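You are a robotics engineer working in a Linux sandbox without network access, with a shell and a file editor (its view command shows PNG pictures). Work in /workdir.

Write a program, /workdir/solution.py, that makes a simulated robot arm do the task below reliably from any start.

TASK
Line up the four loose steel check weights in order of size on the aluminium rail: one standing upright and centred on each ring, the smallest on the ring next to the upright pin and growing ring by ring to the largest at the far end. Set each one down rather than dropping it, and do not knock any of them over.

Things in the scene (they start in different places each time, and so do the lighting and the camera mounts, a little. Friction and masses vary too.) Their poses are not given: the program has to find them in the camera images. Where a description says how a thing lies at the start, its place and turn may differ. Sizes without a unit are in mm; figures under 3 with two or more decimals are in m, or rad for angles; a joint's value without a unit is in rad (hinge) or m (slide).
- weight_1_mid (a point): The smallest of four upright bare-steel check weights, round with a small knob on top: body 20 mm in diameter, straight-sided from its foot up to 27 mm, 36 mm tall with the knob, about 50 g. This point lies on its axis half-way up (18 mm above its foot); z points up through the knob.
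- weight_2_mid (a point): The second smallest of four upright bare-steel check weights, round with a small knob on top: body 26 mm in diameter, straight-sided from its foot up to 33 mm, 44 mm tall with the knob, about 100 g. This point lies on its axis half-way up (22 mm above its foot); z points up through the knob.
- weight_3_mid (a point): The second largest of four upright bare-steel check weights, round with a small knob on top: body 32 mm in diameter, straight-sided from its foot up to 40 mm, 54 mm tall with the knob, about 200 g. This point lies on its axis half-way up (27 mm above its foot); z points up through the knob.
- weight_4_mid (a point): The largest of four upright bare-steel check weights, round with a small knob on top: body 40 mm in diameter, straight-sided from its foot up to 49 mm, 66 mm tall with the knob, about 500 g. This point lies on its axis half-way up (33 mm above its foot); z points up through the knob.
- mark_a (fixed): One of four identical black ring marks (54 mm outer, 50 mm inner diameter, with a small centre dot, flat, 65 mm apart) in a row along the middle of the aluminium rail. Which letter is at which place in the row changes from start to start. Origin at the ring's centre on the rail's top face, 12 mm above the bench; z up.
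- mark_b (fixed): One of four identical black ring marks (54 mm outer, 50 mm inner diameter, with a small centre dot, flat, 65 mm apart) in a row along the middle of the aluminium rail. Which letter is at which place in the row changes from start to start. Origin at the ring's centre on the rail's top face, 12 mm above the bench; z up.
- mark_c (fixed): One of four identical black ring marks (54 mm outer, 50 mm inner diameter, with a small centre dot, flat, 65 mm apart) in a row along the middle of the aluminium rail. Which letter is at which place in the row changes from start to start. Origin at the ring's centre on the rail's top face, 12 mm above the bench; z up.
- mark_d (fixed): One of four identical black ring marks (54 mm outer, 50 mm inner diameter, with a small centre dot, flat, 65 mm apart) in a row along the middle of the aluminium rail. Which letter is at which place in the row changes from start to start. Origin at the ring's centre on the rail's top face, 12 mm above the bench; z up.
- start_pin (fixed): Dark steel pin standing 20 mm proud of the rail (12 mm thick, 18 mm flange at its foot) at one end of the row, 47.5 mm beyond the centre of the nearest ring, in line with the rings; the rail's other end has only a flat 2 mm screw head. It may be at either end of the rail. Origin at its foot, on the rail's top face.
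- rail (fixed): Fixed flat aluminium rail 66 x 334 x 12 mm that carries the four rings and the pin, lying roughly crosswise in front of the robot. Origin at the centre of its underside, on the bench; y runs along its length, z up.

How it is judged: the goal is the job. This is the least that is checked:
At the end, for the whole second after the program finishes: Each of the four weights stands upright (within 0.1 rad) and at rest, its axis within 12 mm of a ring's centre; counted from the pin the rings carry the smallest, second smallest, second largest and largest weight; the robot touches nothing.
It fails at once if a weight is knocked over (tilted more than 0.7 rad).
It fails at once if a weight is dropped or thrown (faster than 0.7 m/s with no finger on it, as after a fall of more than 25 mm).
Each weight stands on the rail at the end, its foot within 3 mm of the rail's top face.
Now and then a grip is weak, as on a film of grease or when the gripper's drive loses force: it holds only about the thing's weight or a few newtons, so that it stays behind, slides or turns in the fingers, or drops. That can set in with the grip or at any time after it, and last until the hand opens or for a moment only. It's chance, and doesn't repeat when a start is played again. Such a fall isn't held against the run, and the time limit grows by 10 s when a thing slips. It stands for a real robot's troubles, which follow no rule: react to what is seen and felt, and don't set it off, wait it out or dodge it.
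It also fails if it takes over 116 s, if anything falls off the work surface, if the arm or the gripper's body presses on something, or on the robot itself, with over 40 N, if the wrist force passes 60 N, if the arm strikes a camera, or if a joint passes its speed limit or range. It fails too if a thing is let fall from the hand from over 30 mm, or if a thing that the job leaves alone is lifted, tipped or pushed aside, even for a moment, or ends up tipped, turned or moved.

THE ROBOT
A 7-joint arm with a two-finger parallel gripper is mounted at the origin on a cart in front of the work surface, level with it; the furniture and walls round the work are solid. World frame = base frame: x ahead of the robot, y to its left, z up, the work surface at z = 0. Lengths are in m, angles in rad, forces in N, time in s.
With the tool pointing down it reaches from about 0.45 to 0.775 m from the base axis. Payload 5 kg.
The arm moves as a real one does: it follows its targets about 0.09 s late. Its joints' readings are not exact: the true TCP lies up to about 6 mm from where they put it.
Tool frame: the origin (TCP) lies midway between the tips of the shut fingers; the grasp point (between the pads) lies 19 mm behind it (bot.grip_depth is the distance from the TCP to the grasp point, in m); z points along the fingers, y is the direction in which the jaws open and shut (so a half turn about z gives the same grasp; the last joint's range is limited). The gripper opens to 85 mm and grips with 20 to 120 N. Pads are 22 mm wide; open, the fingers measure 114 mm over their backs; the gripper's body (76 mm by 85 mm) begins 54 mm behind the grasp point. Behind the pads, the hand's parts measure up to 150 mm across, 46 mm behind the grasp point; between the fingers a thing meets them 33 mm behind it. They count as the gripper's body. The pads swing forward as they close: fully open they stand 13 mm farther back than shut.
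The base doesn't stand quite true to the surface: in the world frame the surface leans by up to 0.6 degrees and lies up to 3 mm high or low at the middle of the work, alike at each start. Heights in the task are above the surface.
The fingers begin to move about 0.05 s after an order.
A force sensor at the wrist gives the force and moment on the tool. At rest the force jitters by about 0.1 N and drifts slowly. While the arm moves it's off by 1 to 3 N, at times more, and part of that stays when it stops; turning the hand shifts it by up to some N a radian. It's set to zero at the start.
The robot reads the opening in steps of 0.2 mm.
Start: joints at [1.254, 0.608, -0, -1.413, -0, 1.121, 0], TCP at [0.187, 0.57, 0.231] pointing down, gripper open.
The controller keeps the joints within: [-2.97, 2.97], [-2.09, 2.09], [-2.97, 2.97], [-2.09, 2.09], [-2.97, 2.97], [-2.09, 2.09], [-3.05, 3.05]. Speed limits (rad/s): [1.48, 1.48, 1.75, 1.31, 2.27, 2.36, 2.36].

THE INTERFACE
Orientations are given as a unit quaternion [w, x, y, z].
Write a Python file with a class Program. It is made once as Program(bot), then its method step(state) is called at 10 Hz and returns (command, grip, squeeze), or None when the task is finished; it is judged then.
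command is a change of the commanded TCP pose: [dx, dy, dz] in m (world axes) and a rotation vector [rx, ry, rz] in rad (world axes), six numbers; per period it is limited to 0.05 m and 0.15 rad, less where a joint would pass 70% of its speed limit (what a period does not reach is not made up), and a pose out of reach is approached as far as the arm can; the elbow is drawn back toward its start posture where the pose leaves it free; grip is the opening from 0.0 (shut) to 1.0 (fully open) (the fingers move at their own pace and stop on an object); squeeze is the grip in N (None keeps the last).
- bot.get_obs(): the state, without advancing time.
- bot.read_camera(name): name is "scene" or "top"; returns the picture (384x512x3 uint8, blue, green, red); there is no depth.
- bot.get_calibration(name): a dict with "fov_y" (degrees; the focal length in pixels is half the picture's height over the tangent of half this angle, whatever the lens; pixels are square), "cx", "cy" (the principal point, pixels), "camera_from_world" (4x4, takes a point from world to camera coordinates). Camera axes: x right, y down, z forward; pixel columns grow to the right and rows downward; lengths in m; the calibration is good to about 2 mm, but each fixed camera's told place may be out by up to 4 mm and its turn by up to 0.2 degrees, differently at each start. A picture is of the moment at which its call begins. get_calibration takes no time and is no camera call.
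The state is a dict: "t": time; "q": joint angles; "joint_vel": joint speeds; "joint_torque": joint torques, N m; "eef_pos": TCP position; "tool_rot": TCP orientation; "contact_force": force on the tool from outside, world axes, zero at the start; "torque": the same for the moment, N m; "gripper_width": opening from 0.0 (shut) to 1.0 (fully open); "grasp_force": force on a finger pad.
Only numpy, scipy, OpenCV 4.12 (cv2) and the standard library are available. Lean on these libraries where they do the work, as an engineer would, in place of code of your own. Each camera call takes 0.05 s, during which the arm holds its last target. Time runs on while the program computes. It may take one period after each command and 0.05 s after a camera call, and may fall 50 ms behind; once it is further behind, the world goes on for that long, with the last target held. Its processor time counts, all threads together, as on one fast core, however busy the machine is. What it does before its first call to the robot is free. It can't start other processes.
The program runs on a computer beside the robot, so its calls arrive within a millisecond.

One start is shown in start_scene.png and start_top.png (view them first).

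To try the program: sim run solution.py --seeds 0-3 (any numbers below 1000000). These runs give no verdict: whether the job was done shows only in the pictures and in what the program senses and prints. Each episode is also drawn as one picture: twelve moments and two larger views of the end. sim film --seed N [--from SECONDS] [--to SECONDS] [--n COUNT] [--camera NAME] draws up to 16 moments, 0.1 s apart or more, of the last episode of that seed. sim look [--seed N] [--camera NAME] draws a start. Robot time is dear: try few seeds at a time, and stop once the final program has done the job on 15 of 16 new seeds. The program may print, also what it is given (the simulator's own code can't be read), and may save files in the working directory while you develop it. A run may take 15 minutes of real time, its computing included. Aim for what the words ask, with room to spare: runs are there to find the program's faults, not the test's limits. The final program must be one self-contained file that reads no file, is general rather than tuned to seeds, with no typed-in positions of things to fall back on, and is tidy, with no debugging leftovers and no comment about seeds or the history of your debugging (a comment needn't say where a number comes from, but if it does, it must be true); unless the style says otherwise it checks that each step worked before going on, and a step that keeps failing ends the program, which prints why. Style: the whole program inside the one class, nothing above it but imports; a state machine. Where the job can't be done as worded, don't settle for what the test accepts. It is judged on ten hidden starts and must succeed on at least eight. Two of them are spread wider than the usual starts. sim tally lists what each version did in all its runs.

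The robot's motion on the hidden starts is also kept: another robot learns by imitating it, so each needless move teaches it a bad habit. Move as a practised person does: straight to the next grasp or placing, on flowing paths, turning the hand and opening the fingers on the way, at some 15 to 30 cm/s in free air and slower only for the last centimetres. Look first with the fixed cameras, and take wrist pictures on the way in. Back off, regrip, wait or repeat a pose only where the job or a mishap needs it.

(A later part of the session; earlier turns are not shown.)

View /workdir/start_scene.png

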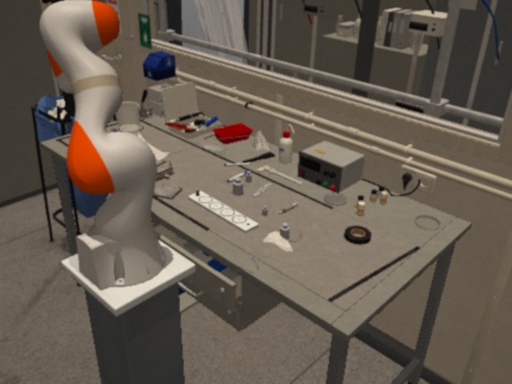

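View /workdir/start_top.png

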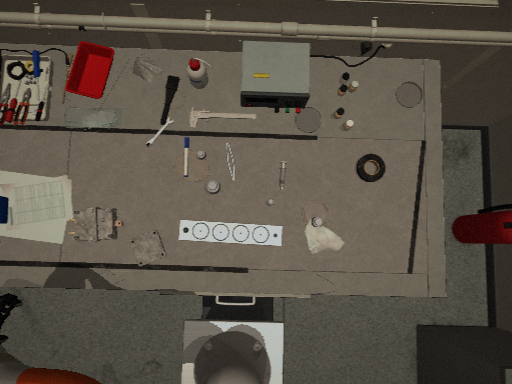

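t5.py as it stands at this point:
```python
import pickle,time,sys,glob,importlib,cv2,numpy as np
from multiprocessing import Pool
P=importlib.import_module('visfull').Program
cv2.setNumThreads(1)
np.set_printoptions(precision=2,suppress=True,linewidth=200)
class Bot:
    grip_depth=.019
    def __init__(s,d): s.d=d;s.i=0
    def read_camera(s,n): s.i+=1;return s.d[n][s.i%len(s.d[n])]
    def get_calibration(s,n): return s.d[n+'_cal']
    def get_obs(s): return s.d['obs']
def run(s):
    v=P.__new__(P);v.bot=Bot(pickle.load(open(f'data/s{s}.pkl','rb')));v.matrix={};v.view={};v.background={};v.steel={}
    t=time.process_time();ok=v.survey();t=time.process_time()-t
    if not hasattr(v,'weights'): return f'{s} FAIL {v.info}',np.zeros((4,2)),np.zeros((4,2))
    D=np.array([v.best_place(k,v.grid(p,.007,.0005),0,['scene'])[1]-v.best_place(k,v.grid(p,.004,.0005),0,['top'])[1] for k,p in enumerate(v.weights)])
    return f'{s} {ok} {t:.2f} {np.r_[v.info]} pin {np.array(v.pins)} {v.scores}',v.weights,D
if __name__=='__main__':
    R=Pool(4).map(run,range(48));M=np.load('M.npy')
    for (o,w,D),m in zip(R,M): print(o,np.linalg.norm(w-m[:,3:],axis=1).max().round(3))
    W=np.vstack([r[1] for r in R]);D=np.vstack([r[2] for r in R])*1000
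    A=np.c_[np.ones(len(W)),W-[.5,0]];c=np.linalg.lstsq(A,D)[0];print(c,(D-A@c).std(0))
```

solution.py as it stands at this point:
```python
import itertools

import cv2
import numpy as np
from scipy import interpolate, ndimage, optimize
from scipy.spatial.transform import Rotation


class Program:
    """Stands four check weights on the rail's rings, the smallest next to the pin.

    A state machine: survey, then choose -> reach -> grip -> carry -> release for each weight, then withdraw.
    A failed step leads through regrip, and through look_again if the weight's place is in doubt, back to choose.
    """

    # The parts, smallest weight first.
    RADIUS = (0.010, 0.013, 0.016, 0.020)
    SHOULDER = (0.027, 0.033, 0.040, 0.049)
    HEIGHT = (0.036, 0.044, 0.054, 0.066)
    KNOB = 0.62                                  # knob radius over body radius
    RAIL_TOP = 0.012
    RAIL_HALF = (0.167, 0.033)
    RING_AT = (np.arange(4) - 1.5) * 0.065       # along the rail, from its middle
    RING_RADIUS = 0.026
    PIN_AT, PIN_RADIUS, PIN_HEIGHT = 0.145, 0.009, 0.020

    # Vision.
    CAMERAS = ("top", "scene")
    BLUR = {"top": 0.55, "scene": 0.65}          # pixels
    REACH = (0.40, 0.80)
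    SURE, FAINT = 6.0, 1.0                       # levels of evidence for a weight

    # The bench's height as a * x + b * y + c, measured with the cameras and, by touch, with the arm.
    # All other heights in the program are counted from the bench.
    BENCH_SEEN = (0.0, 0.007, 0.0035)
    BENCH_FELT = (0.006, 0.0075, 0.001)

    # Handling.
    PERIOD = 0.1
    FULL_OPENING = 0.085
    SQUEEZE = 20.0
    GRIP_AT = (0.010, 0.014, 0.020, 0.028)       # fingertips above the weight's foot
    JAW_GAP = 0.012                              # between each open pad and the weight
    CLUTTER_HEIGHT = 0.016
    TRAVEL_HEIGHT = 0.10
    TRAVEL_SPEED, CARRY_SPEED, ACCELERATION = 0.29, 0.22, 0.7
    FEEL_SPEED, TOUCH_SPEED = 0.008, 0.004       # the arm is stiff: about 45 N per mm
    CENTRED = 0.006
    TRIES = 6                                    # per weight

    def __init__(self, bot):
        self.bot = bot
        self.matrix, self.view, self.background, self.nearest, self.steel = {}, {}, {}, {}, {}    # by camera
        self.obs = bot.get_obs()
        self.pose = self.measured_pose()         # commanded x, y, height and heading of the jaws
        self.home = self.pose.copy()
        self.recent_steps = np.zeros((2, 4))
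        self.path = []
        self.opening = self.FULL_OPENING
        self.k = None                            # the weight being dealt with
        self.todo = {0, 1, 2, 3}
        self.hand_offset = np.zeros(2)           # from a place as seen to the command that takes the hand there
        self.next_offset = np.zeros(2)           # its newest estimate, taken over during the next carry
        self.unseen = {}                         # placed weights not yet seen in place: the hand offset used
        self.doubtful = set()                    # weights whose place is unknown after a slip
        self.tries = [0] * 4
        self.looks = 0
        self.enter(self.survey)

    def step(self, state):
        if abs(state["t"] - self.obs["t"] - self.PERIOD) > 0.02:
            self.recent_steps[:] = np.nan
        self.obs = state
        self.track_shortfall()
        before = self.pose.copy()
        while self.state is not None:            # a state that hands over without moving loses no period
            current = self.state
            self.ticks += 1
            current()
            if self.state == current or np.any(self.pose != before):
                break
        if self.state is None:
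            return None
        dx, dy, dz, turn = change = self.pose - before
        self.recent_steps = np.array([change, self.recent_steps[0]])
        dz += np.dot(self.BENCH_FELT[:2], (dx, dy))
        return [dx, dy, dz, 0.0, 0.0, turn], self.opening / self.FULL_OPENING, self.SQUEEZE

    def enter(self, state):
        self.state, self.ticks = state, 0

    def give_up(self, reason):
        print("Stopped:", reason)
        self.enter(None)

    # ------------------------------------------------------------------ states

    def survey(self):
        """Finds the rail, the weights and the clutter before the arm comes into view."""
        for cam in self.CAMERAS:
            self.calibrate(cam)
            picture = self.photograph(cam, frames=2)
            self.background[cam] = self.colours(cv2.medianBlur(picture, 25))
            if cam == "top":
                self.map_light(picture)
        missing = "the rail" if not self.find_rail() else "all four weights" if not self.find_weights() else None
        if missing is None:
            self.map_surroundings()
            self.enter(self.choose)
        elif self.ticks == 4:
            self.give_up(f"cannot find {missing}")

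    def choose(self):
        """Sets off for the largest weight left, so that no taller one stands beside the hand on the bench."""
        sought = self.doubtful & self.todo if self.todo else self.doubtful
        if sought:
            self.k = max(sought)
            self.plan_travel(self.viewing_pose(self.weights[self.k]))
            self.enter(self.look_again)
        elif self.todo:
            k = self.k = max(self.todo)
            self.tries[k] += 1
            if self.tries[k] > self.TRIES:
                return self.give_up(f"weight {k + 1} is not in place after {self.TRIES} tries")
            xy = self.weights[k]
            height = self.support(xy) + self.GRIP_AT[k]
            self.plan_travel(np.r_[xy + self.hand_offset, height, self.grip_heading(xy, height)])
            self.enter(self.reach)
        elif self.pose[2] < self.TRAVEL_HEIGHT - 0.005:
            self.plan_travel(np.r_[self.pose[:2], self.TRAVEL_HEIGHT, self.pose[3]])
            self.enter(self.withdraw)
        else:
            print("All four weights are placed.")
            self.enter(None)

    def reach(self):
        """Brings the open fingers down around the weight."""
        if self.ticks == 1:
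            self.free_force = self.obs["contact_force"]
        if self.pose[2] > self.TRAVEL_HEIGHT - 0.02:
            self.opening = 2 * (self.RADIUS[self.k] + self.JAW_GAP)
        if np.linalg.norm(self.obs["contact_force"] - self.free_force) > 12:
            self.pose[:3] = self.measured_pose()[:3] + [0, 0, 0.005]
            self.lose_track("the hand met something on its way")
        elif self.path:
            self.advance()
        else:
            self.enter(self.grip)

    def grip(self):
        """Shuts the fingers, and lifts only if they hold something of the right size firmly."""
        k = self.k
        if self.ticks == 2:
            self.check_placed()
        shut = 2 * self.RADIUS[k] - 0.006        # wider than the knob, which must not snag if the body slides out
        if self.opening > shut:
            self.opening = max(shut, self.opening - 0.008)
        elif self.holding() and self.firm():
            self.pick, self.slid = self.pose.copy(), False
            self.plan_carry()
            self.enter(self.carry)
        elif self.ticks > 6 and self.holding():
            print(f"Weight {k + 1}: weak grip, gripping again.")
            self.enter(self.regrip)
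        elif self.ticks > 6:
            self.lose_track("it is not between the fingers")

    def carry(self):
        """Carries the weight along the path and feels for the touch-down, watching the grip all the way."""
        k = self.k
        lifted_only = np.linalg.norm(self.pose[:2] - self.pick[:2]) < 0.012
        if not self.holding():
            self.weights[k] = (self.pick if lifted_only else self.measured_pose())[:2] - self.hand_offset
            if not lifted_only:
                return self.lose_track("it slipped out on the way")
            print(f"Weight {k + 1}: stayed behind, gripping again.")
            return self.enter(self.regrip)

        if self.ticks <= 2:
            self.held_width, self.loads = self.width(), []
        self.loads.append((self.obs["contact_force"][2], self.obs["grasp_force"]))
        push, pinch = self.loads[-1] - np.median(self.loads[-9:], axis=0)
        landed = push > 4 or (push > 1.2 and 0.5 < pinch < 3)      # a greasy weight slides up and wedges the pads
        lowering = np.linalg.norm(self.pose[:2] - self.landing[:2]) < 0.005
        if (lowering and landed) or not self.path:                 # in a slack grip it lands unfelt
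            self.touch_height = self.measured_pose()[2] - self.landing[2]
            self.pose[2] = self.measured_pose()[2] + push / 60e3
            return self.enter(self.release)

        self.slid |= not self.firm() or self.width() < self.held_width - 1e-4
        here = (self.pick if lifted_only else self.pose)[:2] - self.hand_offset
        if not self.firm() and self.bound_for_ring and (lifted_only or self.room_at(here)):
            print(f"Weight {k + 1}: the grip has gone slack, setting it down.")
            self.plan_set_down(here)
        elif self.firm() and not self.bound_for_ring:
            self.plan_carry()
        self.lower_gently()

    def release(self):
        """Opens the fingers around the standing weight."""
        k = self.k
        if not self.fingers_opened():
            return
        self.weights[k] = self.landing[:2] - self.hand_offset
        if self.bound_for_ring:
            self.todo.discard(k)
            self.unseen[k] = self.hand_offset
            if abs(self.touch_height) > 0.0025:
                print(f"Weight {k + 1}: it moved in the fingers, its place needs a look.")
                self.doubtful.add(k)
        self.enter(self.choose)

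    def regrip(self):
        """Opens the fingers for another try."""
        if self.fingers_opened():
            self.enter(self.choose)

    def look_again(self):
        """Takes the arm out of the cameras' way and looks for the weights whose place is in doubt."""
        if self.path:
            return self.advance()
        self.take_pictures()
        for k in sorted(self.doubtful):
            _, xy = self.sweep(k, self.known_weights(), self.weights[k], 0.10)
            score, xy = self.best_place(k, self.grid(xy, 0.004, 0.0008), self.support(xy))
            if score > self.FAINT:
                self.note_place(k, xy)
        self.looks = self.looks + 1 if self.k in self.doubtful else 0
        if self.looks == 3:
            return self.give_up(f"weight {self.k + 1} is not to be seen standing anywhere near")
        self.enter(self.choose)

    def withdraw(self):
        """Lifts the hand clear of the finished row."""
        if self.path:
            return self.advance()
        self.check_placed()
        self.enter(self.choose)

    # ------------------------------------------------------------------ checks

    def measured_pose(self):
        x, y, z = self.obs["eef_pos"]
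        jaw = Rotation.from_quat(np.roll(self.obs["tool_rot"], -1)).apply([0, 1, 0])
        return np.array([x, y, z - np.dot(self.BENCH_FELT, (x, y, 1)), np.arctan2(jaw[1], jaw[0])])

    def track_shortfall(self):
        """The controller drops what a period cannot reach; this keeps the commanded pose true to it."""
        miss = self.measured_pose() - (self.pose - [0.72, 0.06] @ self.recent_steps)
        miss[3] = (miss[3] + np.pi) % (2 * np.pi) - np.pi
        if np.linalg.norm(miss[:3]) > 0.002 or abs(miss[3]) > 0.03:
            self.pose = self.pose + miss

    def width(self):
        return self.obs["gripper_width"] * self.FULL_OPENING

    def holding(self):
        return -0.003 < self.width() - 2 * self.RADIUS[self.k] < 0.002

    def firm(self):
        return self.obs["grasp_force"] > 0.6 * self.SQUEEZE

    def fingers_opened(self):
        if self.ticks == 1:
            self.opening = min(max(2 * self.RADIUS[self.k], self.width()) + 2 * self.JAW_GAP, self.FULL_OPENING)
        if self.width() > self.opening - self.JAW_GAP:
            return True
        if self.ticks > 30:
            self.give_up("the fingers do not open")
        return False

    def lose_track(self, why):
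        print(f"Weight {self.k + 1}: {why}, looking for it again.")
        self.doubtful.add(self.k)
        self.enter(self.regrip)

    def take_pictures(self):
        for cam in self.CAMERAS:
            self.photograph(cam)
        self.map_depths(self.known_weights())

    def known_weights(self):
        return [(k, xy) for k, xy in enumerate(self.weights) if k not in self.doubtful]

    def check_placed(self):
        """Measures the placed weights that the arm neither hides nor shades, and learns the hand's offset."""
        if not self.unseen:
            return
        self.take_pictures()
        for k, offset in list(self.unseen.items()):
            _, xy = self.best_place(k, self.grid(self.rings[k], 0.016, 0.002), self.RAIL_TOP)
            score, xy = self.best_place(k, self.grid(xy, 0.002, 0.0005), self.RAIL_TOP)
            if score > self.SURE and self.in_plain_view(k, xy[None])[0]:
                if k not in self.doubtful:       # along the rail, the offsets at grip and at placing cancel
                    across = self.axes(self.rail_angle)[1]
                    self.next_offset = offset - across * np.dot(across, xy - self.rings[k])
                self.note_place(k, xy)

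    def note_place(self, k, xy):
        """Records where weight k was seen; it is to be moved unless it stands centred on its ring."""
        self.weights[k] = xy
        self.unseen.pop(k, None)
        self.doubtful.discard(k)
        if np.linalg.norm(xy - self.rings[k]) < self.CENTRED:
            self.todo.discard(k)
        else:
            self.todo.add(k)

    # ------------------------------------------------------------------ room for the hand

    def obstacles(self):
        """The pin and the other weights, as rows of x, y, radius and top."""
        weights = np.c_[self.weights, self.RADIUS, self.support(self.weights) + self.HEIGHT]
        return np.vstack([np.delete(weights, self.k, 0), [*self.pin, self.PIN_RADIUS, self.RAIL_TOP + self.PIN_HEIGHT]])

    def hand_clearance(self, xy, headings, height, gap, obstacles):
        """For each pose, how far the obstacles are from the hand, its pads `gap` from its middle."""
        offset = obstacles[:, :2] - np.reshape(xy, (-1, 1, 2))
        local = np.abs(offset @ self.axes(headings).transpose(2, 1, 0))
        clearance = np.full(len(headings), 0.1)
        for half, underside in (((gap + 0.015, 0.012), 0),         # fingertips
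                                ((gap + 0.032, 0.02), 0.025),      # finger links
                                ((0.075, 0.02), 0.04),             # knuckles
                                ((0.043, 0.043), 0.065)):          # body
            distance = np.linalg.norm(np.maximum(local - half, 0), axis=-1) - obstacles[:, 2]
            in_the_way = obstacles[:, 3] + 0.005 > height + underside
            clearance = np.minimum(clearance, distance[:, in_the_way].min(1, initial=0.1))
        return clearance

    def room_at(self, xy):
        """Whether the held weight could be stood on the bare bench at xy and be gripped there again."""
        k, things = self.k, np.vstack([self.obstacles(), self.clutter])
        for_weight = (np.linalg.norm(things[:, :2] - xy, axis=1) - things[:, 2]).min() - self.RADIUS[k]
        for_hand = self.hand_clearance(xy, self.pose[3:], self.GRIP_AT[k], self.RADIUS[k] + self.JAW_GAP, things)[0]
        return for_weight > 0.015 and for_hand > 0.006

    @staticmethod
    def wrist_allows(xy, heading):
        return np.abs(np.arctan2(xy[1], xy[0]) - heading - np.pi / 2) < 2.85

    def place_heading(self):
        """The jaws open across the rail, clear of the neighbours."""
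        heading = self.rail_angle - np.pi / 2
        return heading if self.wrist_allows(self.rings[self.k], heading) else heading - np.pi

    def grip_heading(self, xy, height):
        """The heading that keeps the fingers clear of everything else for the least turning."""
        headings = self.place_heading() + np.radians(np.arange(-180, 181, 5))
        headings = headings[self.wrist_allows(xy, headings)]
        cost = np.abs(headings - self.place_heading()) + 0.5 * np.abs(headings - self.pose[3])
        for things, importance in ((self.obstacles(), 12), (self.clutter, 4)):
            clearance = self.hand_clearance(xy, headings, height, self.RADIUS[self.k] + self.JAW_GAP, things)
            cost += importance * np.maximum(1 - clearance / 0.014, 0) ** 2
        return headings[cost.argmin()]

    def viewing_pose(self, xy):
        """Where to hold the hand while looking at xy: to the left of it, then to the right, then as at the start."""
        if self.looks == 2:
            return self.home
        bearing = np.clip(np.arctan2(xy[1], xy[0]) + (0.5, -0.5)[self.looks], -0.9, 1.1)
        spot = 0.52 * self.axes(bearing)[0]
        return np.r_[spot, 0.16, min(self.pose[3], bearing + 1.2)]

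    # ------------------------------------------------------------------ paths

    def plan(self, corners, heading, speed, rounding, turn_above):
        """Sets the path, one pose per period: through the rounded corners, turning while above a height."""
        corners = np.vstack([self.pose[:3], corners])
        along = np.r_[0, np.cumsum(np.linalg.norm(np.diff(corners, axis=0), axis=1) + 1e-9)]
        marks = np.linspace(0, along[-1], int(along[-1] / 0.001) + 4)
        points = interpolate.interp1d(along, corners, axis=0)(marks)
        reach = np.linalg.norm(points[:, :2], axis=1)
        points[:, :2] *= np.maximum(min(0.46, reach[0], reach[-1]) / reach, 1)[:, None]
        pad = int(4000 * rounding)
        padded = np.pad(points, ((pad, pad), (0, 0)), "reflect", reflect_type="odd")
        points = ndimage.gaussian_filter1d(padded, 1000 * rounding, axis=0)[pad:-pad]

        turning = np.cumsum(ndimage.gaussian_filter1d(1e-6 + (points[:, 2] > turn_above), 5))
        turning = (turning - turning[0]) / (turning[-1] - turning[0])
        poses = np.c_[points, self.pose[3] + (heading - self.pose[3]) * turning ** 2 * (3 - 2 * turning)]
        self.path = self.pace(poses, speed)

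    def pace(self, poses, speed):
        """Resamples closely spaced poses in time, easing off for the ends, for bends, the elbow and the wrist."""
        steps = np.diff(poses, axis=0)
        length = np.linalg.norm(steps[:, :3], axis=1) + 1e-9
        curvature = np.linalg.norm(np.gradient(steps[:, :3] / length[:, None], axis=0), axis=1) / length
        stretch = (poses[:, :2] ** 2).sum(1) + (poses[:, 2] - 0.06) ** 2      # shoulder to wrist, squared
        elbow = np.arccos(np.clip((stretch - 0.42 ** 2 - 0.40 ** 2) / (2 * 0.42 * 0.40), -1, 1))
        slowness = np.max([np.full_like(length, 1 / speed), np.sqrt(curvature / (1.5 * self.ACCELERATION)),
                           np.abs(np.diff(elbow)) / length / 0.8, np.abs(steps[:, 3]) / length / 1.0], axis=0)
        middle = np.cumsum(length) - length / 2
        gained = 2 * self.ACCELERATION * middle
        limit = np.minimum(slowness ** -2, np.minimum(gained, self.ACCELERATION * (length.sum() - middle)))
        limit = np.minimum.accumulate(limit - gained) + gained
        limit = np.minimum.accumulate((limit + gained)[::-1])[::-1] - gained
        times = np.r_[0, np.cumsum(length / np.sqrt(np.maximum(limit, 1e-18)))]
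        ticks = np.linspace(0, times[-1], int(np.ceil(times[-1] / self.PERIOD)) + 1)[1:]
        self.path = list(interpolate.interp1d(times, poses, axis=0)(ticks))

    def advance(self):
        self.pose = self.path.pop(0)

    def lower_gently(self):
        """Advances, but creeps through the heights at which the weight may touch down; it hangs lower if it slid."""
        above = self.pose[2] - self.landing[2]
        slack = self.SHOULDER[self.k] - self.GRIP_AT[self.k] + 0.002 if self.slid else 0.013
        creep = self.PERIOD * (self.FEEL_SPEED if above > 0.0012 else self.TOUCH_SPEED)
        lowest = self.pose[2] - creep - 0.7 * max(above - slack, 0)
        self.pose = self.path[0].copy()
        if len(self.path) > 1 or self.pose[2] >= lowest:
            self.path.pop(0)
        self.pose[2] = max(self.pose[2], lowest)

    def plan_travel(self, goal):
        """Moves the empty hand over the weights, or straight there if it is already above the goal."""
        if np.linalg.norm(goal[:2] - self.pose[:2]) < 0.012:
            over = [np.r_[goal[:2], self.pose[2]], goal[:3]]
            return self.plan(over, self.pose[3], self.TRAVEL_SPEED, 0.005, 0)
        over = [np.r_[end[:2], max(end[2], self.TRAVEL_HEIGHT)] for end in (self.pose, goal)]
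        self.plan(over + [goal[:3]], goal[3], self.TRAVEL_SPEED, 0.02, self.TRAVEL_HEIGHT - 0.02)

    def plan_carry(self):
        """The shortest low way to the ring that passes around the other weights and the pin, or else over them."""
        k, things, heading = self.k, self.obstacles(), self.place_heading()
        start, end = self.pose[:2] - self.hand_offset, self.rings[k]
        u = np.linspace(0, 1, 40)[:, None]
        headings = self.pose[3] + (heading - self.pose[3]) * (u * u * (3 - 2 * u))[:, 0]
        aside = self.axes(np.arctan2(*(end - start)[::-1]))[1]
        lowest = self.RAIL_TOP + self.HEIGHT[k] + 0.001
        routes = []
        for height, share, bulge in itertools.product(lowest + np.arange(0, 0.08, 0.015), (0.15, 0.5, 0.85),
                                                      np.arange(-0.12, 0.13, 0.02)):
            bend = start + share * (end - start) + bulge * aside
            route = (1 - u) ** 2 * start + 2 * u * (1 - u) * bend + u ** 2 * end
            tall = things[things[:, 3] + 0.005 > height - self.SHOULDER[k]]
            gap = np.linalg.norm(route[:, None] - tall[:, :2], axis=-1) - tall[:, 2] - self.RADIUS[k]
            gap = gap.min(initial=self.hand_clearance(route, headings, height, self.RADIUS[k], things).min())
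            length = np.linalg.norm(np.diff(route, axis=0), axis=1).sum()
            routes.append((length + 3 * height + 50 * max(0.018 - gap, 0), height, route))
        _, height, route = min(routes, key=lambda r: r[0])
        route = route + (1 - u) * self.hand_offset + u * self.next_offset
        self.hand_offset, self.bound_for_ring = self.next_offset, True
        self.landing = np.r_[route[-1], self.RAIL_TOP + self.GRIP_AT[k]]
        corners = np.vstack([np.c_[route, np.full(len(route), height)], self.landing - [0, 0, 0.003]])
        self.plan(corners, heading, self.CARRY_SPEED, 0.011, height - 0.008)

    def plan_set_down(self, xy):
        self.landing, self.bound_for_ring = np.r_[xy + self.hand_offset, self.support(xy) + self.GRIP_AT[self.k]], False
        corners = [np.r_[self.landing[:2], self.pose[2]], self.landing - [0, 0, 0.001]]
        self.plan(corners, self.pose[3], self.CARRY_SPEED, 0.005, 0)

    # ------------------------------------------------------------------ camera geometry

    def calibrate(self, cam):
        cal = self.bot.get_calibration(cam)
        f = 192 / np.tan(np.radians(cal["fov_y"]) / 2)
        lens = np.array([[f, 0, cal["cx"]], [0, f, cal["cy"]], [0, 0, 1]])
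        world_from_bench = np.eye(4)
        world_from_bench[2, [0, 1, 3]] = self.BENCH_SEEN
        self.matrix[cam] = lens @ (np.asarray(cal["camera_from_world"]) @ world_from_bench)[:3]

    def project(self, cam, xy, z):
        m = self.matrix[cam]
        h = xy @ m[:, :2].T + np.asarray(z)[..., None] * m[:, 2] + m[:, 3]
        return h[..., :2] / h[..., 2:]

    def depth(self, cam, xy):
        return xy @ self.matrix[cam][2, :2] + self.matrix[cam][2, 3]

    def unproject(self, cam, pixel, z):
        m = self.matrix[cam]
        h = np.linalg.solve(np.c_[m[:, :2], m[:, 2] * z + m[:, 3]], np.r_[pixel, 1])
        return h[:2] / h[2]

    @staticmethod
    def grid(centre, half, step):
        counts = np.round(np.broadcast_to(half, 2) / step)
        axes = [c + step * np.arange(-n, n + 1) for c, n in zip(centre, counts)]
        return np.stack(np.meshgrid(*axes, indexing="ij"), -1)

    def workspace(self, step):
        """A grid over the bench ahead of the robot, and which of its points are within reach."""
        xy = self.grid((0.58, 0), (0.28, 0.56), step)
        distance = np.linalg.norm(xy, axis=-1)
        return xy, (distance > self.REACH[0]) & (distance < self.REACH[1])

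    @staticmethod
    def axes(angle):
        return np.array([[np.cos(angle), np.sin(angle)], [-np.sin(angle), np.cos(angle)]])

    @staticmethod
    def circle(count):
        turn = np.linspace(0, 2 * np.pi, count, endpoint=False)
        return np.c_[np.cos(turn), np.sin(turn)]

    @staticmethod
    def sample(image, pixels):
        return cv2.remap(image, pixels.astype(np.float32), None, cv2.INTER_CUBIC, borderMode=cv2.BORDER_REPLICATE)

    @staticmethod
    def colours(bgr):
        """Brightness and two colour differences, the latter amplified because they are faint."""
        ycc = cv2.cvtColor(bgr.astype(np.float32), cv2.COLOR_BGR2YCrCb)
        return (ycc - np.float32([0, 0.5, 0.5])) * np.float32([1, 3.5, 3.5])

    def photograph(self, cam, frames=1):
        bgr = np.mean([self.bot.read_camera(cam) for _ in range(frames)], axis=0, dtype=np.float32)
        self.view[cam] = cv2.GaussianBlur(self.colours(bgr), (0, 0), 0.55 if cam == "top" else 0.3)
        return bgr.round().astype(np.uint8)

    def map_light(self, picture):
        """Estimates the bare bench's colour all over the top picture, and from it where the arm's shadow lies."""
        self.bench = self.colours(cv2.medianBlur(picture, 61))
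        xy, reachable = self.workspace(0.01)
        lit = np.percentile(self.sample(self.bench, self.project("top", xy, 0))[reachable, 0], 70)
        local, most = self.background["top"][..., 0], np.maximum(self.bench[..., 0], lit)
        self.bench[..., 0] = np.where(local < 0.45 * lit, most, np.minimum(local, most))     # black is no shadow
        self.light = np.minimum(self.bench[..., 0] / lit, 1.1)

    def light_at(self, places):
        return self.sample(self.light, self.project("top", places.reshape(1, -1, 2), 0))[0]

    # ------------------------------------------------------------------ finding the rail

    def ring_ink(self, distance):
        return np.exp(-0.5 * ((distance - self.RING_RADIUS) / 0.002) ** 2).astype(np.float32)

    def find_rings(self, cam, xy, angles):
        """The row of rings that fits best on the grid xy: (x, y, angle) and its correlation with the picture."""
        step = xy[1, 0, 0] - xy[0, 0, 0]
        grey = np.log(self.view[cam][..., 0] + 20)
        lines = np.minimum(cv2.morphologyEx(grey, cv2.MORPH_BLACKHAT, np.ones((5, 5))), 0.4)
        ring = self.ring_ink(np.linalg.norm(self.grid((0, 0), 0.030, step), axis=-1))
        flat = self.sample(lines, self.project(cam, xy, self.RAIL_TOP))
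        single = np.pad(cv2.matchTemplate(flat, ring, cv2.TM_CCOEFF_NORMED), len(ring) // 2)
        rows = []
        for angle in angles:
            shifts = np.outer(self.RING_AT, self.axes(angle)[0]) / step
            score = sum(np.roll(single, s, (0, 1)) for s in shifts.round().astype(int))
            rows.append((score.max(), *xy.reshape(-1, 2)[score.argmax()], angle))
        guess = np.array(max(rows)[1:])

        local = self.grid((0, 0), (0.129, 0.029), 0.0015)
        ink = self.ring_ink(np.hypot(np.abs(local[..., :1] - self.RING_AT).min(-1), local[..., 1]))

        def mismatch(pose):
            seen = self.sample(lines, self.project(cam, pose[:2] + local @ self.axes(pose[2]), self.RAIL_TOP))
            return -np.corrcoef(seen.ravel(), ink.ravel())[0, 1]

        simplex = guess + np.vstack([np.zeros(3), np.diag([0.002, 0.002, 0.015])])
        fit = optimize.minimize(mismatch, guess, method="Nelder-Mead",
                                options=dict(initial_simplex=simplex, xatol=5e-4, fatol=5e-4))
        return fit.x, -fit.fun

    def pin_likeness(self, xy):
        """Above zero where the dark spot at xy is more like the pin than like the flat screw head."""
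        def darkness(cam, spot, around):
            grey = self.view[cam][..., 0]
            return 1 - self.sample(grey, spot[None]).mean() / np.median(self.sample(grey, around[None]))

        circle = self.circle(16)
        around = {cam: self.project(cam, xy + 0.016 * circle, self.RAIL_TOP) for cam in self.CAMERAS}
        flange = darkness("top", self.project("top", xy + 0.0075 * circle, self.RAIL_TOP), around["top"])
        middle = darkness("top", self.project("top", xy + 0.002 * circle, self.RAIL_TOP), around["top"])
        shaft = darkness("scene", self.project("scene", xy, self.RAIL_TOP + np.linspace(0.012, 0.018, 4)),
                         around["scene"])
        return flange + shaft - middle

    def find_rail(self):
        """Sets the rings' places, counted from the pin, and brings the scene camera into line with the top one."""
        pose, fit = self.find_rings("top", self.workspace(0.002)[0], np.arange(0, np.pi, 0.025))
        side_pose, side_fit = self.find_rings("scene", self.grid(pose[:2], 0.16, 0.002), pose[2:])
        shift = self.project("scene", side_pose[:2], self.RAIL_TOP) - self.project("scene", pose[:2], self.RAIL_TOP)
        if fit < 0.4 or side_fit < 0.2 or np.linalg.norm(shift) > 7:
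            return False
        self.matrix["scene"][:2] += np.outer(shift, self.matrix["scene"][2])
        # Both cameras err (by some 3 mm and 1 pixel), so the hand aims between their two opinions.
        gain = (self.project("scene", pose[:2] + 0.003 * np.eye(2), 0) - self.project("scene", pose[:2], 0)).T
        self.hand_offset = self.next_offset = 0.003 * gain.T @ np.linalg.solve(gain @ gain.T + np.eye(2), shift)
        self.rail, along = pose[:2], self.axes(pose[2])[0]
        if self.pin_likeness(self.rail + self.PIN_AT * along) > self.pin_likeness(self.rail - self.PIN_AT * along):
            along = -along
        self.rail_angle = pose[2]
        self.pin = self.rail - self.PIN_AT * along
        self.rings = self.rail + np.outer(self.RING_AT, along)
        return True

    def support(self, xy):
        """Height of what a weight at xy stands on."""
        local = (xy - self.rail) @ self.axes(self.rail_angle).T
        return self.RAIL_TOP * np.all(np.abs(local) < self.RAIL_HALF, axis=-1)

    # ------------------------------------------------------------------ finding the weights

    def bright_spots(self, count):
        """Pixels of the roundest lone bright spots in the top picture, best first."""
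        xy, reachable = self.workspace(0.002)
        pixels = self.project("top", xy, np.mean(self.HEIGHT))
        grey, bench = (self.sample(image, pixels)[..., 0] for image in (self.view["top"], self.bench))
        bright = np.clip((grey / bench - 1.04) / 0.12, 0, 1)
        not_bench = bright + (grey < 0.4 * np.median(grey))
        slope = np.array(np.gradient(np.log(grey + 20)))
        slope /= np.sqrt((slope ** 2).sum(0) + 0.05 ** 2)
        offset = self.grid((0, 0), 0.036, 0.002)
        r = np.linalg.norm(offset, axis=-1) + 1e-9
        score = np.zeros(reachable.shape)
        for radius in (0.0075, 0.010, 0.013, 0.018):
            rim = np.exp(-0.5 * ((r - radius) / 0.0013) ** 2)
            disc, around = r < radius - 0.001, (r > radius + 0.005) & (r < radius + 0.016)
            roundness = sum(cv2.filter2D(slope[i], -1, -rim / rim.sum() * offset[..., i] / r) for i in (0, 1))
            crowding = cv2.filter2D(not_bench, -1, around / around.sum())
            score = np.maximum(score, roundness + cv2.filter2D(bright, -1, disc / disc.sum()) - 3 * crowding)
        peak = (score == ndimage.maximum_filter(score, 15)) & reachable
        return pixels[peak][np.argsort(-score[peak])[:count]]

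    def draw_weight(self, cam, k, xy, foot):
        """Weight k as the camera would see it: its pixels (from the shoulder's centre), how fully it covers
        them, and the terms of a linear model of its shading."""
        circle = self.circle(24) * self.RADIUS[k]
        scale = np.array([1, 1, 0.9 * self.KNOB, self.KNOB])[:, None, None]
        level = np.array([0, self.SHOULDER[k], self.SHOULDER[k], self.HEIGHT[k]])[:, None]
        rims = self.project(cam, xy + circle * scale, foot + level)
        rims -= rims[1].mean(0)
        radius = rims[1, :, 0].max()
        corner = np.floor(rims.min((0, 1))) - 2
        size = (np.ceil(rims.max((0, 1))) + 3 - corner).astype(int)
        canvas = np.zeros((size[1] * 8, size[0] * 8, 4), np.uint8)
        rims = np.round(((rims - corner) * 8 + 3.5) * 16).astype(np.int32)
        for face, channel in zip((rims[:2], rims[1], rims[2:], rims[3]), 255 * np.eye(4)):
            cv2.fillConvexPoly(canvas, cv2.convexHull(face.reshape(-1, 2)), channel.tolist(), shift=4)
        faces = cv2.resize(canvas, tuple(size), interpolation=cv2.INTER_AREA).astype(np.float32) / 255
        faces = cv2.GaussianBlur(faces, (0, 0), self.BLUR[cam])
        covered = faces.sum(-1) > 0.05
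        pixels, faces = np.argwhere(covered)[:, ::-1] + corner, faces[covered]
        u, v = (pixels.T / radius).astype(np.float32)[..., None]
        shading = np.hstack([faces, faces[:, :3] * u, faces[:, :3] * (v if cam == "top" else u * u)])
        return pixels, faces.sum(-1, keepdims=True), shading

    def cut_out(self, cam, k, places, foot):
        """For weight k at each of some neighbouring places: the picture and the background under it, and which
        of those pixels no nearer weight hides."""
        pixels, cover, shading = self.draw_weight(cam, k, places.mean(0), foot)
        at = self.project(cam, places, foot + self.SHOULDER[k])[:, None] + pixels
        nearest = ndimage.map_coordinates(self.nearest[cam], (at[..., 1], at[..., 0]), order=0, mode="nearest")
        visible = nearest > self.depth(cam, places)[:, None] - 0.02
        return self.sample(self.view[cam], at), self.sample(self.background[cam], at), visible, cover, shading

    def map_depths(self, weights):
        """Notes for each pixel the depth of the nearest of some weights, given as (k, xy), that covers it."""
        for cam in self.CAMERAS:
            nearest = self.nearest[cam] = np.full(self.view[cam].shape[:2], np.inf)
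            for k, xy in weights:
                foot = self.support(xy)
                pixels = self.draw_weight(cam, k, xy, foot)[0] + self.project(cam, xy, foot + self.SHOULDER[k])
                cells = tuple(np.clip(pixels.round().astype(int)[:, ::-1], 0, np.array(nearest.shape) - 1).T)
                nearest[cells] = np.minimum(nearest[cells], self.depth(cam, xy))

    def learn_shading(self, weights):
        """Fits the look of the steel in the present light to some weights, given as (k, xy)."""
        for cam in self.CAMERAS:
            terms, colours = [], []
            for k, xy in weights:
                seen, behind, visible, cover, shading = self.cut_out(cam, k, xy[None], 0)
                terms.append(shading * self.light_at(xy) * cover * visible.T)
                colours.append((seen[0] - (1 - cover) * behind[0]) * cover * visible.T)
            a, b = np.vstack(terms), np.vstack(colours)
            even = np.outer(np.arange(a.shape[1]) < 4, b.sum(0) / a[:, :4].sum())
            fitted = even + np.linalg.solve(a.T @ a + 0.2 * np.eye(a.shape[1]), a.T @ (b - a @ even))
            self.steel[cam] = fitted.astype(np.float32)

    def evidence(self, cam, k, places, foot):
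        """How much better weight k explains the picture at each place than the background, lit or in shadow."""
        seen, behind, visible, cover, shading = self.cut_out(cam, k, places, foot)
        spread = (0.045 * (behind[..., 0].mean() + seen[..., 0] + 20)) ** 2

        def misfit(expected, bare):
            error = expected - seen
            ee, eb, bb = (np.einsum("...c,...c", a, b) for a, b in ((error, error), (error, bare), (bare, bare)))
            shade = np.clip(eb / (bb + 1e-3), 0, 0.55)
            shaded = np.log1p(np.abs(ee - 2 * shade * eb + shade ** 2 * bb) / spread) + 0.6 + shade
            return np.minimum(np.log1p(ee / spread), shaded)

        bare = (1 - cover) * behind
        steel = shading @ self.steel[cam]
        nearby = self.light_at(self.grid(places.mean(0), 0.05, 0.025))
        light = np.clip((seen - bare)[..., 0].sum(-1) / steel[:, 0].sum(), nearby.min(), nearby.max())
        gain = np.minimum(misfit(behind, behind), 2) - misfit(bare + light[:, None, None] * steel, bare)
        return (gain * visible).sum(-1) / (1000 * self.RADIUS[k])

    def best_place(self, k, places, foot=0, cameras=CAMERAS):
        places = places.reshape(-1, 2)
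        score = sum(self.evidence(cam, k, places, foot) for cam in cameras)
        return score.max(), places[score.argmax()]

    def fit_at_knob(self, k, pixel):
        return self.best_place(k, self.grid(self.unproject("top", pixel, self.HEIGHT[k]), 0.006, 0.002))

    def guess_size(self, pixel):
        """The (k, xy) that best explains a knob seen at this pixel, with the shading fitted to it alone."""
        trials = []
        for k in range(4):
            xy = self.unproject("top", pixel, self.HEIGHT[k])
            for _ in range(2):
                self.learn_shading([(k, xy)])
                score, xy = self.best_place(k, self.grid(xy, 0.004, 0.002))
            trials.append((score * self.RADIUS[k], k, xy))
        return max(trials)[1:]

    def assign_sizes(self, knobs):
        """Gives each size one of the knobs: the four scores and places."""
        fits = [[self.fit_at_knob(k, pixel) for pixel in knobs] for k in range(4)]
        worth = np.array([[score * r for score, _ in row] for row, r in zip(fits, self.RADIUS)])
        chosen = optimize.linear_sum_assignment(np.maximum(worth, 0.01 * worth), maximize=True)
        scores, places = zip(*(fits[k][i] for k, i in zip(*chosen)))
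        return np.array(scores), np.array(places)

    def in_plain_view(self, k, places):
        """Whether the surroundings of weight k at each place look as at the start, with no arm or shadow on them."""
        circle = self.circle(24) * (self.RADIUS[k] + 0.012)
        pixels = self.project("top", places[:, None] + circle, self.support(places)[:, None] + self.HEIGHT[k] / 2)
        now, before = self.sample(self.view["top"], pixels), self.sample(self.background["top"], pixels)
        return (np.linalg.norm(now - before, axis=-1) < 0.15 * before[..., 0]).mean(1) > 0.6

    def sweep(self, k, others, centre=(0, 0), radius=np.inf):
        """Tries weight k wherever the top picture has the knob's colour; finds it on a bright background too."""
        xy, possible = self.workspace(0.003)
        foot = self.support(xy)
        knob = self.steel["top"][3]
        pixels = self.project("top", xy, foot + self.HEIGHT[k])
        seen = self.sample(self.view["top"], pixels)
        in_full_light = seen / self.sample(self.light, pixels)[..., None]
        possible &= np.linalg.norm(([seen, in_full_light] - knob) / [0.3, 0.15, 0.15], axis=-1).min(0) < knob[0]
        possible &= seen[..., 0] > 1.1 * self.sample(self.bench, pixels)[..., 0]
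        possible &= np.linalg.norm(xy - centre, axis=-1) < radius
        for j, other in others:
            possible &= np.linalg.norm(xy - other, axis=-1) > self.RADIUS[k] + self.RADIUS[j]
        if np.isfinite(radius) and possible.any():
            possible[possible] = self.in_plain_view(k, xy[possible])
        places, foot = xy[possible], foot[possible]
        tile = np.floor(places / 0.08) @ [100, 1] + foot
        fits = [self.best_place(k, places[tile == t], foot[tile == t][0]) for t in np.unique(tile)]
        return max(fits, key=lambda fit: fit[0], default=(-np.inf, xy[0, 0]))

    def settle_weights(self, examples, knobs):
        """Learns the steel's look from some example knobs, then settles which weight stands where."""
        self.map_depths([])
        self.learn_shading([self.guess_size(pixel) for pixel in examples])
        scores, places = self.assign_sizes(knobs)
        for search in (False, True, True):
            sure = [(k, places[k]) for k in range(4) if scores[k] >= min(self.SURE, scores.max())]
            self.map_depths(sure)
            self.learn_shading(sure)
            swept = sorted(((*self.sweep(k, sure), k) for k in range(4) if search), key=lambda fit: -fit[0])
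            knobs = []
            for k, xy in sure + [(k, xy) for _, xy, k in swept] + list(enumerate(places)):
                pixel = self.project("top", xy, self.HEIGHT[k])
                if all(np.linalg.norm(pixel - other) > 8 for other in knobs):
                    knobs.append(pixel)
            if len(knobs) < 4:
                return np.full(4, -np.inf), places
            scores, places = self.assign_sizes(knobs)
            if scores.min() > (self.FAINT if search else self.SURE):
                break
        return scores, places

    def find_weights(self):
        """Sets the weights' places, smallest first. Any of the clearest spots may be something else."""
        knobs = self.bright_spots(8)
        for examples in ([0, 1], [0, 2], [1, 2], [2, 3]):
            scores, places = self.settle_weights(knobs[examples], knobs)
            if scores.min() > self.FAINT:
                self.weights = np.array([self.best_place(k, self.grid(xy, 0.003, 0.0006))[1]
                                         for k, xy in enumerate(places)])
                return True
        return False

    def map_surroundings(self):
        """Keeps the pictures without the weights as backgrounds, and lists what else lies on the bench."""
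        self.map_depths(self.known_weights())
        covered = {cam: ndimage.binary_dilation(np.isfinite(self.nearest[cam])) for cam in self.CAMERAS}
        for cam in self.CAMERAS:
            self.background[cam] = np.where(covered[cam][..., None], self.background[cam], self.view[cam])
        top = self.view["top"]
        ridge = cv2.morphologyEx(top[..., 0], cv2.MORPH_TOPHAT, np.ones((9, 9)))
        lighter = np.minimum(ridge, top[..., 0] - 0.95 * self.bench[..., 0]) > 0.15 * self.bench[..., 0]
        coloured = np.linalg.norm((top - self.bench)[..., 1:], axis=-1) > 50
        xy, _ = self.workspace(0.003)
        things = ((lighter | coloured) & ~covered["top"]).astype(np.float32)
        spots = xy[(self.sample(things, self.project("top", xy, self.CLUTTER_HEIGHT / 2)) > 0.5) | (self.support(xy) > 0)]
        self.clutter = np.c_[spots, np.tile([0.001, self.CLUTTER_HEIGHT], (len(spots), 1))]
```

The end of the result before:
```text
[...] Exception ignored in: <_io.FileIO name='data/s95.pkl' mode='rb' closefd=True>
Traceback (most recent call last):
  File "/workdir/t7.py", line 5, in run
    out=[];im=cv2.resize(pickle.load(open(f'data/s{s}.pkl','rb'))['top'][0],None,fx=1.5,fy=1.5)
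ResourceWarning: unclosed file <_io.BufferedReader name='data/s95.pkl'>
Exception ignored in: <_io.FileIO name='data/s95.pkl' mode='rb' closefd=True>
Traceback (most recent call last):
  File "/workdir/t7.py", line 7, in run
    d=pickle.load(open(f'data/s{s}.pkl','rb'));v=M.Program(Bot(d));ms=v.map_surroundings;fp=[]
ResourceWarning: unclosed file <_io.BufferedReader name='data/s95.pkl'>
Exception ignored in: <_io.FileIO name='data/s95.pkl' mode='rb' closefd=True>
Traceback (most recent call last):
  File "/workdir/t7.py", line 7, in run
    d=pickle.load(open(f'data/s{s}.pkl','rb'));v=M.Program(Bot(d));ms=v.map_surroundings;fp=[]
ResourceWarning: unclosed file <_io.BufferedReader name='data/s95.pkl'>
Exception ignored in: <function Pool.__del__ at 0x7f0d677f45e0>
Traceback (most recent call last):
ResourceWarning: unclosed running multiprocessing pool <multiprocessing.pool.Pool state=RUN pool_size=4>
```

```bash
cd /workdir; cat t7.py | head -20; python3 - <<'E'
import pickle,solution
from t5 import Bot
d=pickle.load(open('data/s0.pkl','rb'));v=solution.Program(Bot(d));print(v.step(d['obs']),v.state,v.weights)
E
diff sol_prev.py solution.py | head -0; sed -n 290,470p solution.py
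```

```text
import pickle,time,cv2,numpy as np,solution,sol_prev
from multiprocessing import Pool
from t5 import Bot
def run(s):
    out=[];im=cv2.resize(pickle.load(open(f'data/s{s}.pkl','rb'))['top'][0],None,fx=1.5,fy=1.5)
    for M in(solution,sol_prev):
        d=pickle.load(open(f'data/s{s}.pkl','rb'));v=M.Program(Bot(d));ms=v.map_surroundings;fp=[]
        def hook():
            fp.append(v.sweep(0,v.known_weights())[0] if M is solution else 0);ms()
        v.map_surroundings=hook;t=time.process_time();v.step(d['obs']);t=time.process_time()-t
        if t>1.2 and M is solution: print(s,'time',t)
        if v.state!=v.reach: out.append(None);continue
        sc=np.array([[v.evidence(c,k,v.weights[k][None],0)[0] for c in v.CAMERAS] for k in range(4)])
        hid=[1-v.cut_out('scene',k,v.weights[k][None],0)[2].mean() for k in range(4)]
        out.append((v.weights,sc,v.pin_likeness(v.pin)-v.pin_likeness(2*v.rail-v.pin),fp[0]))
        if M is solution:
            im=cv2.resize(d['top'][0],None,fx=1.5,fy=1.5,interpolation=cv2.INTER_CUBIC)
            for k,p in enumerate(list(v.weights)+[v.pin]):
                u=(v.project('top',p,.03)*1.5).astype(int);cv2.putText(im,'1234P'[k],(int(u[0])+8,int(u[1])-6),0,.45,(0,255,255),1)
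    return out,im[195:395,170:570]
([np.float64(0.0), np.float64(0.0), np.float64(0.0), 0.0, 0.0, np.float64(0.0)], 0.6588235294117647, 20.0) <bound method Program.grip of <solution.Program object at 0x7f35e2326270>> [[ 0.69 -0.1 ]
 [ 0.67  0.07]
 [ 0.65  0.23]
 [ 0.58 -0.32]]
        for k, offset in list(self.unseen.items()):
            _, xy = self.best_place(k, self.grid(self.rings[k], 0.016, 0.002), self.RAIL_TOP)
            score, xy = self.best_place(k, self.grid(xy, 0.002, 0.0005), self.RAIL_TOP)
            if score > self.SURE and self.in_plain_view(k, xy[None])[0]:
                if k not in self.doubtful:       # along the rail, the offsets at grip and at placing cancel
                    across = self.axes(self.rail_angle)[1]
                    self.next_offset = offset - across * np.dot(across, xy - self.rings[k])
                self.note_place(k, xy)

    def note_place(self, k, xy):
        """Records where weight k was seen; it is to be moved unless it stands centred on its ring."""
        self.weights[k] = xy
        self.unseen.pop(k, None)
        self.doubtful.discard(k)
        if np.linalg.norm(xy - self.rings[k]) < self.CENTRED:
            self.todo.discard(k)
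        else:
            self.todo.add(k)

    # ------------------------------------------------------------------ room for the hand

    def obstacles(self):
        """The pin and the other weights, as rows of x, y, radius and top."""
        weights = np.c_[self.weights, self.RADIUS, self.support(self.weights) + self.HEIGHT]
        return np.vstack([np.delete(weights, self.k, 0), [*self.pin, self.PIN_RADIUS, self.RAIL_TOP + self.PIN_HEIGHT]])

    def hand_clearance(self, xy, headings, height, gap, obstacles):
        """For each pose, how far the obstacles are from the hand, its pads `gap` from its middle."""
        offset = obstacles[:, :2] - np.reshape(xy, (-1, 1, 2))
        local = np.abs(offset @ self.axes(headings).transpose(2, 1, 0))
        clearance = np.full(len(headings), 0.1)
        for half, underside in (((gap + 0.015, 0.012), 0),         # fingertips
                                ((gap + 0.032, 0.02), 0.025),      # finger links
                                ((0.075, 0.02), 0.04),             # knuckles
                                ((0.043, 0.043), 0.065)):          # body
            distance = np.linalg.norm(np.maximum(local - half, 0), axis=-1) - obstacles[:, 2]
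            in_the_way = obstacles[:, 3] + 0.005 > height + underside
            clearance = np.minimum(clearance, distance[:, in_the_way].min(1, initial=0.1))
        return clearance

    def room_at(self, xy):
        """Whether the held weight could be stood on the bare bench at xy and be gripped there again."""
        k, things = self.k, np.vstack([self.obstacles(), self.clutter])
        for_weight = (np.linalg.norm(things[:, :2] - xy, axis=1) - things[:, 2]).min() - self.RADIUS[k]
        for_hand = self.hand_clearance(xy, self.pose[3:], self.GRIP_AT[k], self.RADIUS[k] + self.JAW_GAP, things)[0]
        return for_weight > 0.015 and for_hand > 0.006

    @staticmethod
    def wrist_allows(xy, heading):
        return np.abs(np.arctan2(xy[1], xy[0]) - heading - np.pi / 2) < 2.85

    def place_heading(self):
        """The jaws open across the rail, clear of the neighbours."""
        heading = self.rail_angle - np.pi / 2
        return heading if self.wrist_allows(self.rings[self.k], heading) else heading - np.pi

    def grip_heading(self, xy, height):
        """The heading that keeps the fingers clear of everything else for the least turning."""
        headings = self.place_heading() + np.radians(np.arange(-180, 181, 5))
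        headings = headings[self.wrist_allows(xy, headings)]
        cost = np.abs(headings - self.place_heading()) + 0.5 * np.abs(headings - self.pose[3])
        for things, importance in ((self.obstacles(), 12), (self.clutter, 4)):
            clearance = self.hand_clearance(xy, headings, height, self.RADIUS[self.k] + self.JAW_GAP, things)
            cost += importance * np.maximum(1 - clearance / 0.014, 0) ** 2
        return headings[cost.argmin()]

    def viewing_pose(self, xy):
        """Where to hold the hand while looking at xy: to the left of it, then to the right, then as at the start."""
        if self.looks == 2:
            return self.home
        bearing = np.clip(np.arctan2(xy[1], xy[0]) + (0.5, -0.5)[self.looks], -0.9, 1.1)
        spot = 0.52 * self.axes(bearing)[0]
        return np.r_[spot, 0.16, min(self.pose[3], bearing + 1.2)]

    # ------------------------------------------------------------------ paths

    def plan(self, corners, heading, speed, rounding, turn_above):
        """Sets the path, one pose per period: through the rounded corners, turning while above a height."""
        corners = np.vstack([self.pose[:3], corners])
        along = np.r_[0, np.cumsum(np.linalg.norm(np.diff(corners, axis=0), axis=1) + 1e-9)]
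        marks = np.linspace(0, along[-1], int(along[-1] / 0.001) + 4)
        points = interpolate.interp1d(along, corners, axis=0)(marks)
        reach = np.linalg.norm(points[:, :2], axis=1)
        points[:, :2] *= np.maximum(min(0.46, reach[0], reach[-1]) / reach, 1)[:, None]
        pad = int(4000 * rounding)
        padded = np.pad(points, ((pad, pad), (0, 0)), "reflect", reflect_type="odd")
        points = ndimage.gaussian_filter1d(padded, 1000 * rounding, axis=0)[pad:-pad]

        turning = np.cumsum(ndimage.gaussian_filter1d(1e-6 + (points[:, 2] > turn_above), 5))
        turning = (turning - turning[0]) / (turning[-1] - turning[0])
        poses = np.c_[points, self.pose[3] + (heading - self.pose[3]) * turning ** 2 * (3 - 2 * turning)]
        self.path = self.pace(poses, speed)

    def pace(self, poses, speed):
        """Resamples closely spaced poses in time, easing off for the ends, for bends, the elbow and the wrist."""
        steps = np.diff(poses, axis=0)
        length = np.linalg.norm(steps[:, :3], axis=1) + 1e-9
        curvature = np.linalg.norm(np.gradient(steps[:, :3] / length[:, None], axis=0), axis=1) / length
        stretch = (poses[:, :2] ** 2).sum(1) + (poses[:, 2] - 0.06) ** 2      # shoulder to wrist, squared
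        elbow = np.arccos(np.clip((stretch - 0.42 ** 2 - 0.40 ** 2) / (2 * 0.42 * 0.40), -1, 1))
        slowness = np.max([np.full_like(length, 1 / speed), np.sqrt(curvature / (1.5 * self.ACCELERATION)),
                           np.abs(np.diff(elbow)) / length / 0.8, np.abs(steps[:, 3]) / length / 1.0], axis=0)
        middle = np.cumsum(length) - length / 2
        gained = 2 * self.ACCELERATION * middle
        limit = np.minimum(slowness ** -2, np.minimum(gained, self.ACCELERATION * (length.sum() - middle)))
        limit = np.minimum.accumulate(limit - gained) + gained
        limit = np.minimum.accumulate((limit + gained)[::-1])[::-1] - gained
        times = np.r_[0, np.cumsum(length / np.sqrt(np.maximum(limit, 1e-18)))]
        ticks = np.linspace(0, times[-1], int(np.ceil(times[-1] / self.PERIOD)) + 1)[1:]
        self.path = list(interpolate.interp1d(times, poses, axis=0)(ticks))

    def advance(self):
        self.pose = self.path.pop(0)

    def lower_gently(self):
        """Advances, but creeps through the heights at which the weight may touch down; it hangs lower if it slid."""
        above = self.pose[2] - self.landing[2]
        slack = self.SHOULDER[self.k] - self.GRIP_AT[self.k] + 0.002 if self.slid else 0.013
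        creep = self.PERIOD * (self.FEEL_SPEED if above > 0.0012 else self.TOUCH_SPEED)
        lowest = self.pose[2] - creep - 0.7 * max(above - slack, 0)
        self.pose = self.path[0].copy()
        if len(self.path) > 1 or self.pose[2] >= lowest:
            self.path.pop(0)
        self.pose[2] = max(self.pose[2], lowest)

    def plan_travel(self, goal):
        """Moves the empty hand over the weights, or straight there if it is already above the goal."""
        if np.linalg.norm(goal[:2] - self.pose[:2]) < 0.012:
            over = [np.r_[goal[:2], self.pose[2]], goal[:3]]
            return self.plan(over, self.pose[3], self.TRAVEL_SPEED, 0.005, 0)
        over = [np.r_[end[:2], max(end[2], self.TRAVEL_HEIGHT)] for end in (self.pose, goal)]
        self.plan(over + [goal[:3]], goal[3], self.TRAVEL_SPEED, 0.02, self.TRAVEL_HEIGHT - 0.02)

    def plan_carry(self):
        """The shortest low way to the ring that passes around the other weights and the pin, or else over them."""
        k, things, heading = self.k, self.obstacles(), self.place_heading()
        start, end = self.pose[:2] - self.hand_offset, self.rings[k]
        u = np.linspace(0, 1, 40)[:, None]
        headings = self.pose[3] + (heading - self.pose[3]) * (u * u * (3 - 2 * u))[:, 0]
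        aside = self.axes(np.arctan2(*(end - start)[::-1]))[1]
        lowest = self.RAIL_TOP + self.HEIGHT[k] + 0.001
        routes = []
        for height, share, bulge in itertools.product(lowest + np.arange(0, 0.08, 0.015), (0.15, 0.5, 0.85),
                                                      np.arange(-0.12, 0.13, 0.02)):
            bend = start + share * (end - start) + bulge * aside
            route = (1 - u) ** 2 * start + 2 * u * (1 - u) * bend + u ** 2 * end
            tall = things[things[:, 3] + 0.005 > height - self.SHOULDER[k]]
            gap = np.linalg.norm(route[:, None] - tall[:, :2], axis=-1) - tall[:, 2] - self.RADIUS[k]
            gap = gap.min(initial=self.hand_clearance(route, headings, height, self.RADIUS[k], things).min())
            length = np.linalg.norm(np.diff(route, axis=0), axis=1).sum()
            routes.append((length + 3 * height + 50 * max(0.018 - gap, 0), height, route))
        _, height, route = min(routes, key=lambda r: r[0])
        route = route + (1 - u) * self.hand_offset + u * self.next_offset
        self.hand_offset, self.bound_for_ring = self.next_offset, True
        self.landing = np.r_[route[-1], self.RAIL_TOP + self.GRIP_AT[k]]
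        corners = np.vstack([np.c_[route, np.full(len(route), height)], self.landing - [0, 0, 0.003]])
        self.plan(corners, heading, self.CARRY_SPEED, 0.011, height - 0.008)

    def plan_set_down(self, xy):
        self.landing, self.bound_for_ring = np.r_[xy + self.hand_offset, self.support(xy) + self.GRIP_AT[self.k]], False
        corners = [np.r_[self.landing[:2], self.pose[2]], self.landing - [0, 0, 0.001]]
        self.plan(corners, self.pose[3], self.CARRY_SPEED, 0.005, 0)

    # ------------------------------------------------------------------ camera geometry

    def calibrate(self, cam):
        cal = self.bot.get_calibration(cam)
        f = 192 / np.tan(np.radians(cal["fov_y"]) / 2)
        lens = np.array([[f, 0, cal["cx"]], [0, f, cal["cy"]], [0, 0, 1]])
        world_from_bench = np.eye(4)
        world_from_bench[2, [0, 1, 3]] = self.BENCH_SEEN
        self.matrix[cam] = lens @ (np.asarray(cal["camera_from_world"]) @ world_from_bench)[:3]

    def project(self, cam, xy, z):
        m = self.matrix[cam]
        h = xy @ m[:, :2].T + np.asarray(z)[..., None] * m[:, 2] + m[:, 3]
        return h[..., :2] / h[..., 2:]

    def depth(self, cam, xy):
        return xy @ self.matrix[cam][2, :2] + self.matrix[cam][2, 3]
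```

```bash
cd /workdir; python3 - <<'E'
s=open('solution.py').read()
def rep(a,b):
    global s
    assert s.count(a)==1,a
    s=s.replace(a,b)
rep("self.path = list(interpolate.interp1d(times","return list(interpolate.interp1d(times")
rep("""        spots = xy[(self.sample(things, self.project("top", xy, self.CLUTTER_HEIGHT / 2)) > 0.5) | (self.support(xy) > 0)]
""","""        occupied = self.sample(things, self.project("top", xy, self.CLUTTER_HEIGHT / 2)) > 0.5
        spots = xy[occupied | (self.support(xy) > 0)]
""")
rep("+ push / 60e3\n","+ push / 60e3  # takes the load off again\n")
rep("self.held_width - 1e-4\n","self.held_width - 1e-4      # the pads close as it slides\n")
open('solution.py','w').write(s)
E
awk 'length>120' solution.py; OMP_NUM_THREADS=1 python3 -u t7.py | grep -e FAIL -e 'diff [3-9]' -e 'diff [0-9][0-9]'; sim run solution.py --seeds 1000-1007
```

```text
90 FAIL (array([[ 0.65, -0.13],
94 FAIL (array([[ 0.51, -0.22],
seed 1000: ran (31.87 s, 0.38 s of it while the program computed)
  peaks (forces smoothed over 0.04 s; joint_speed as a share of its limit): {'wrist_N': 18.51, 'joint_speed': 0.61}
  printed:
    All four weights are placed.
seed 1001: ran (33.67 s, 0.37 s of it while the program computed)
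  peaks (forces smoothed over 0.04 s; joint_speed as a share of its limit): {'wrist_N': 21.82, 'joint_speed': 0.59}
  printed:
    All four weights are placed.
seed 1002: ran (31.98 s, 0.38 s of it while the program computed)
  peaks (forces smoothed over 0.04 s; joint_speed as a share of its limit): {'wrist_N': 23.67, 'joint_speed': 0.59}
  printed:
    All four weights are placed.
seed 1003: ran (30.88 s, 0.38 s of it while the program computed)
  peaks (forces smoothed over 0.04 s; joint_speed as a share of its limit): {'wrist_N': 13.35, 'joint_speed': 0.6}
  printed:
    All four weights are placed.
seed 1004: ran (33.19 s, 0.39 s of it while the program computed)
  peaks (forces smoothed over 0.04 s; joint_speed as a share of its limit): {'wrist_N': 24.88, 'joint_speed': 0.59}
  printed:
    All four weights are placed.
seed 1005: ran (29.98 s, 0.38 s of it while the program computed)
  peaks (forces smoothed over 0.04 s; joint_speed as a share of its limit): {'wrist_N': 19.67, 'joint_speed': 0.51}
  printed:
    All four weights are placed.
seed 1006: ran (33.19 s, 0.39 s of it while the program computed)
  peaks (forces smoothed over 0.04 s; joint_speed as a share of its limit): {'wrist_N': 25.22, 'joint_speed': 0.6}
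  printed:
    All four weights are placed.
seed 1007: ran (31.68 s, 0.38 s of it while the program computed)
  peaks (forces smoothed over 0.04 s; joint_speed as a share of its limit): {'wrist_N': 13.59, 'joint_speed': 0.6}
  printed:
    All four weights are placed.
seed 1000 drawn, picture: /workdir/pics/film_137_1000.png
seed 1001 drawn, picture: /workdir/pics/film_137_1001.png
seed 1002 drawn, picture: /workdir/pics/film_137_1002.png
seed 1003 drawn, picture: /workdir/pics/film_137_1003.png
seed 1004 drawn, picture: /workdir/pics/film_137_1004.png
seed 1005 drawn, picture: /workdir/pics/film_137_1005.png
seed 1006 drawn, picture: /workdir/pics/film_137_1006.png
seed 1007 drawn, picture: /workdir/pics/film_137_1007.png
8 run
```

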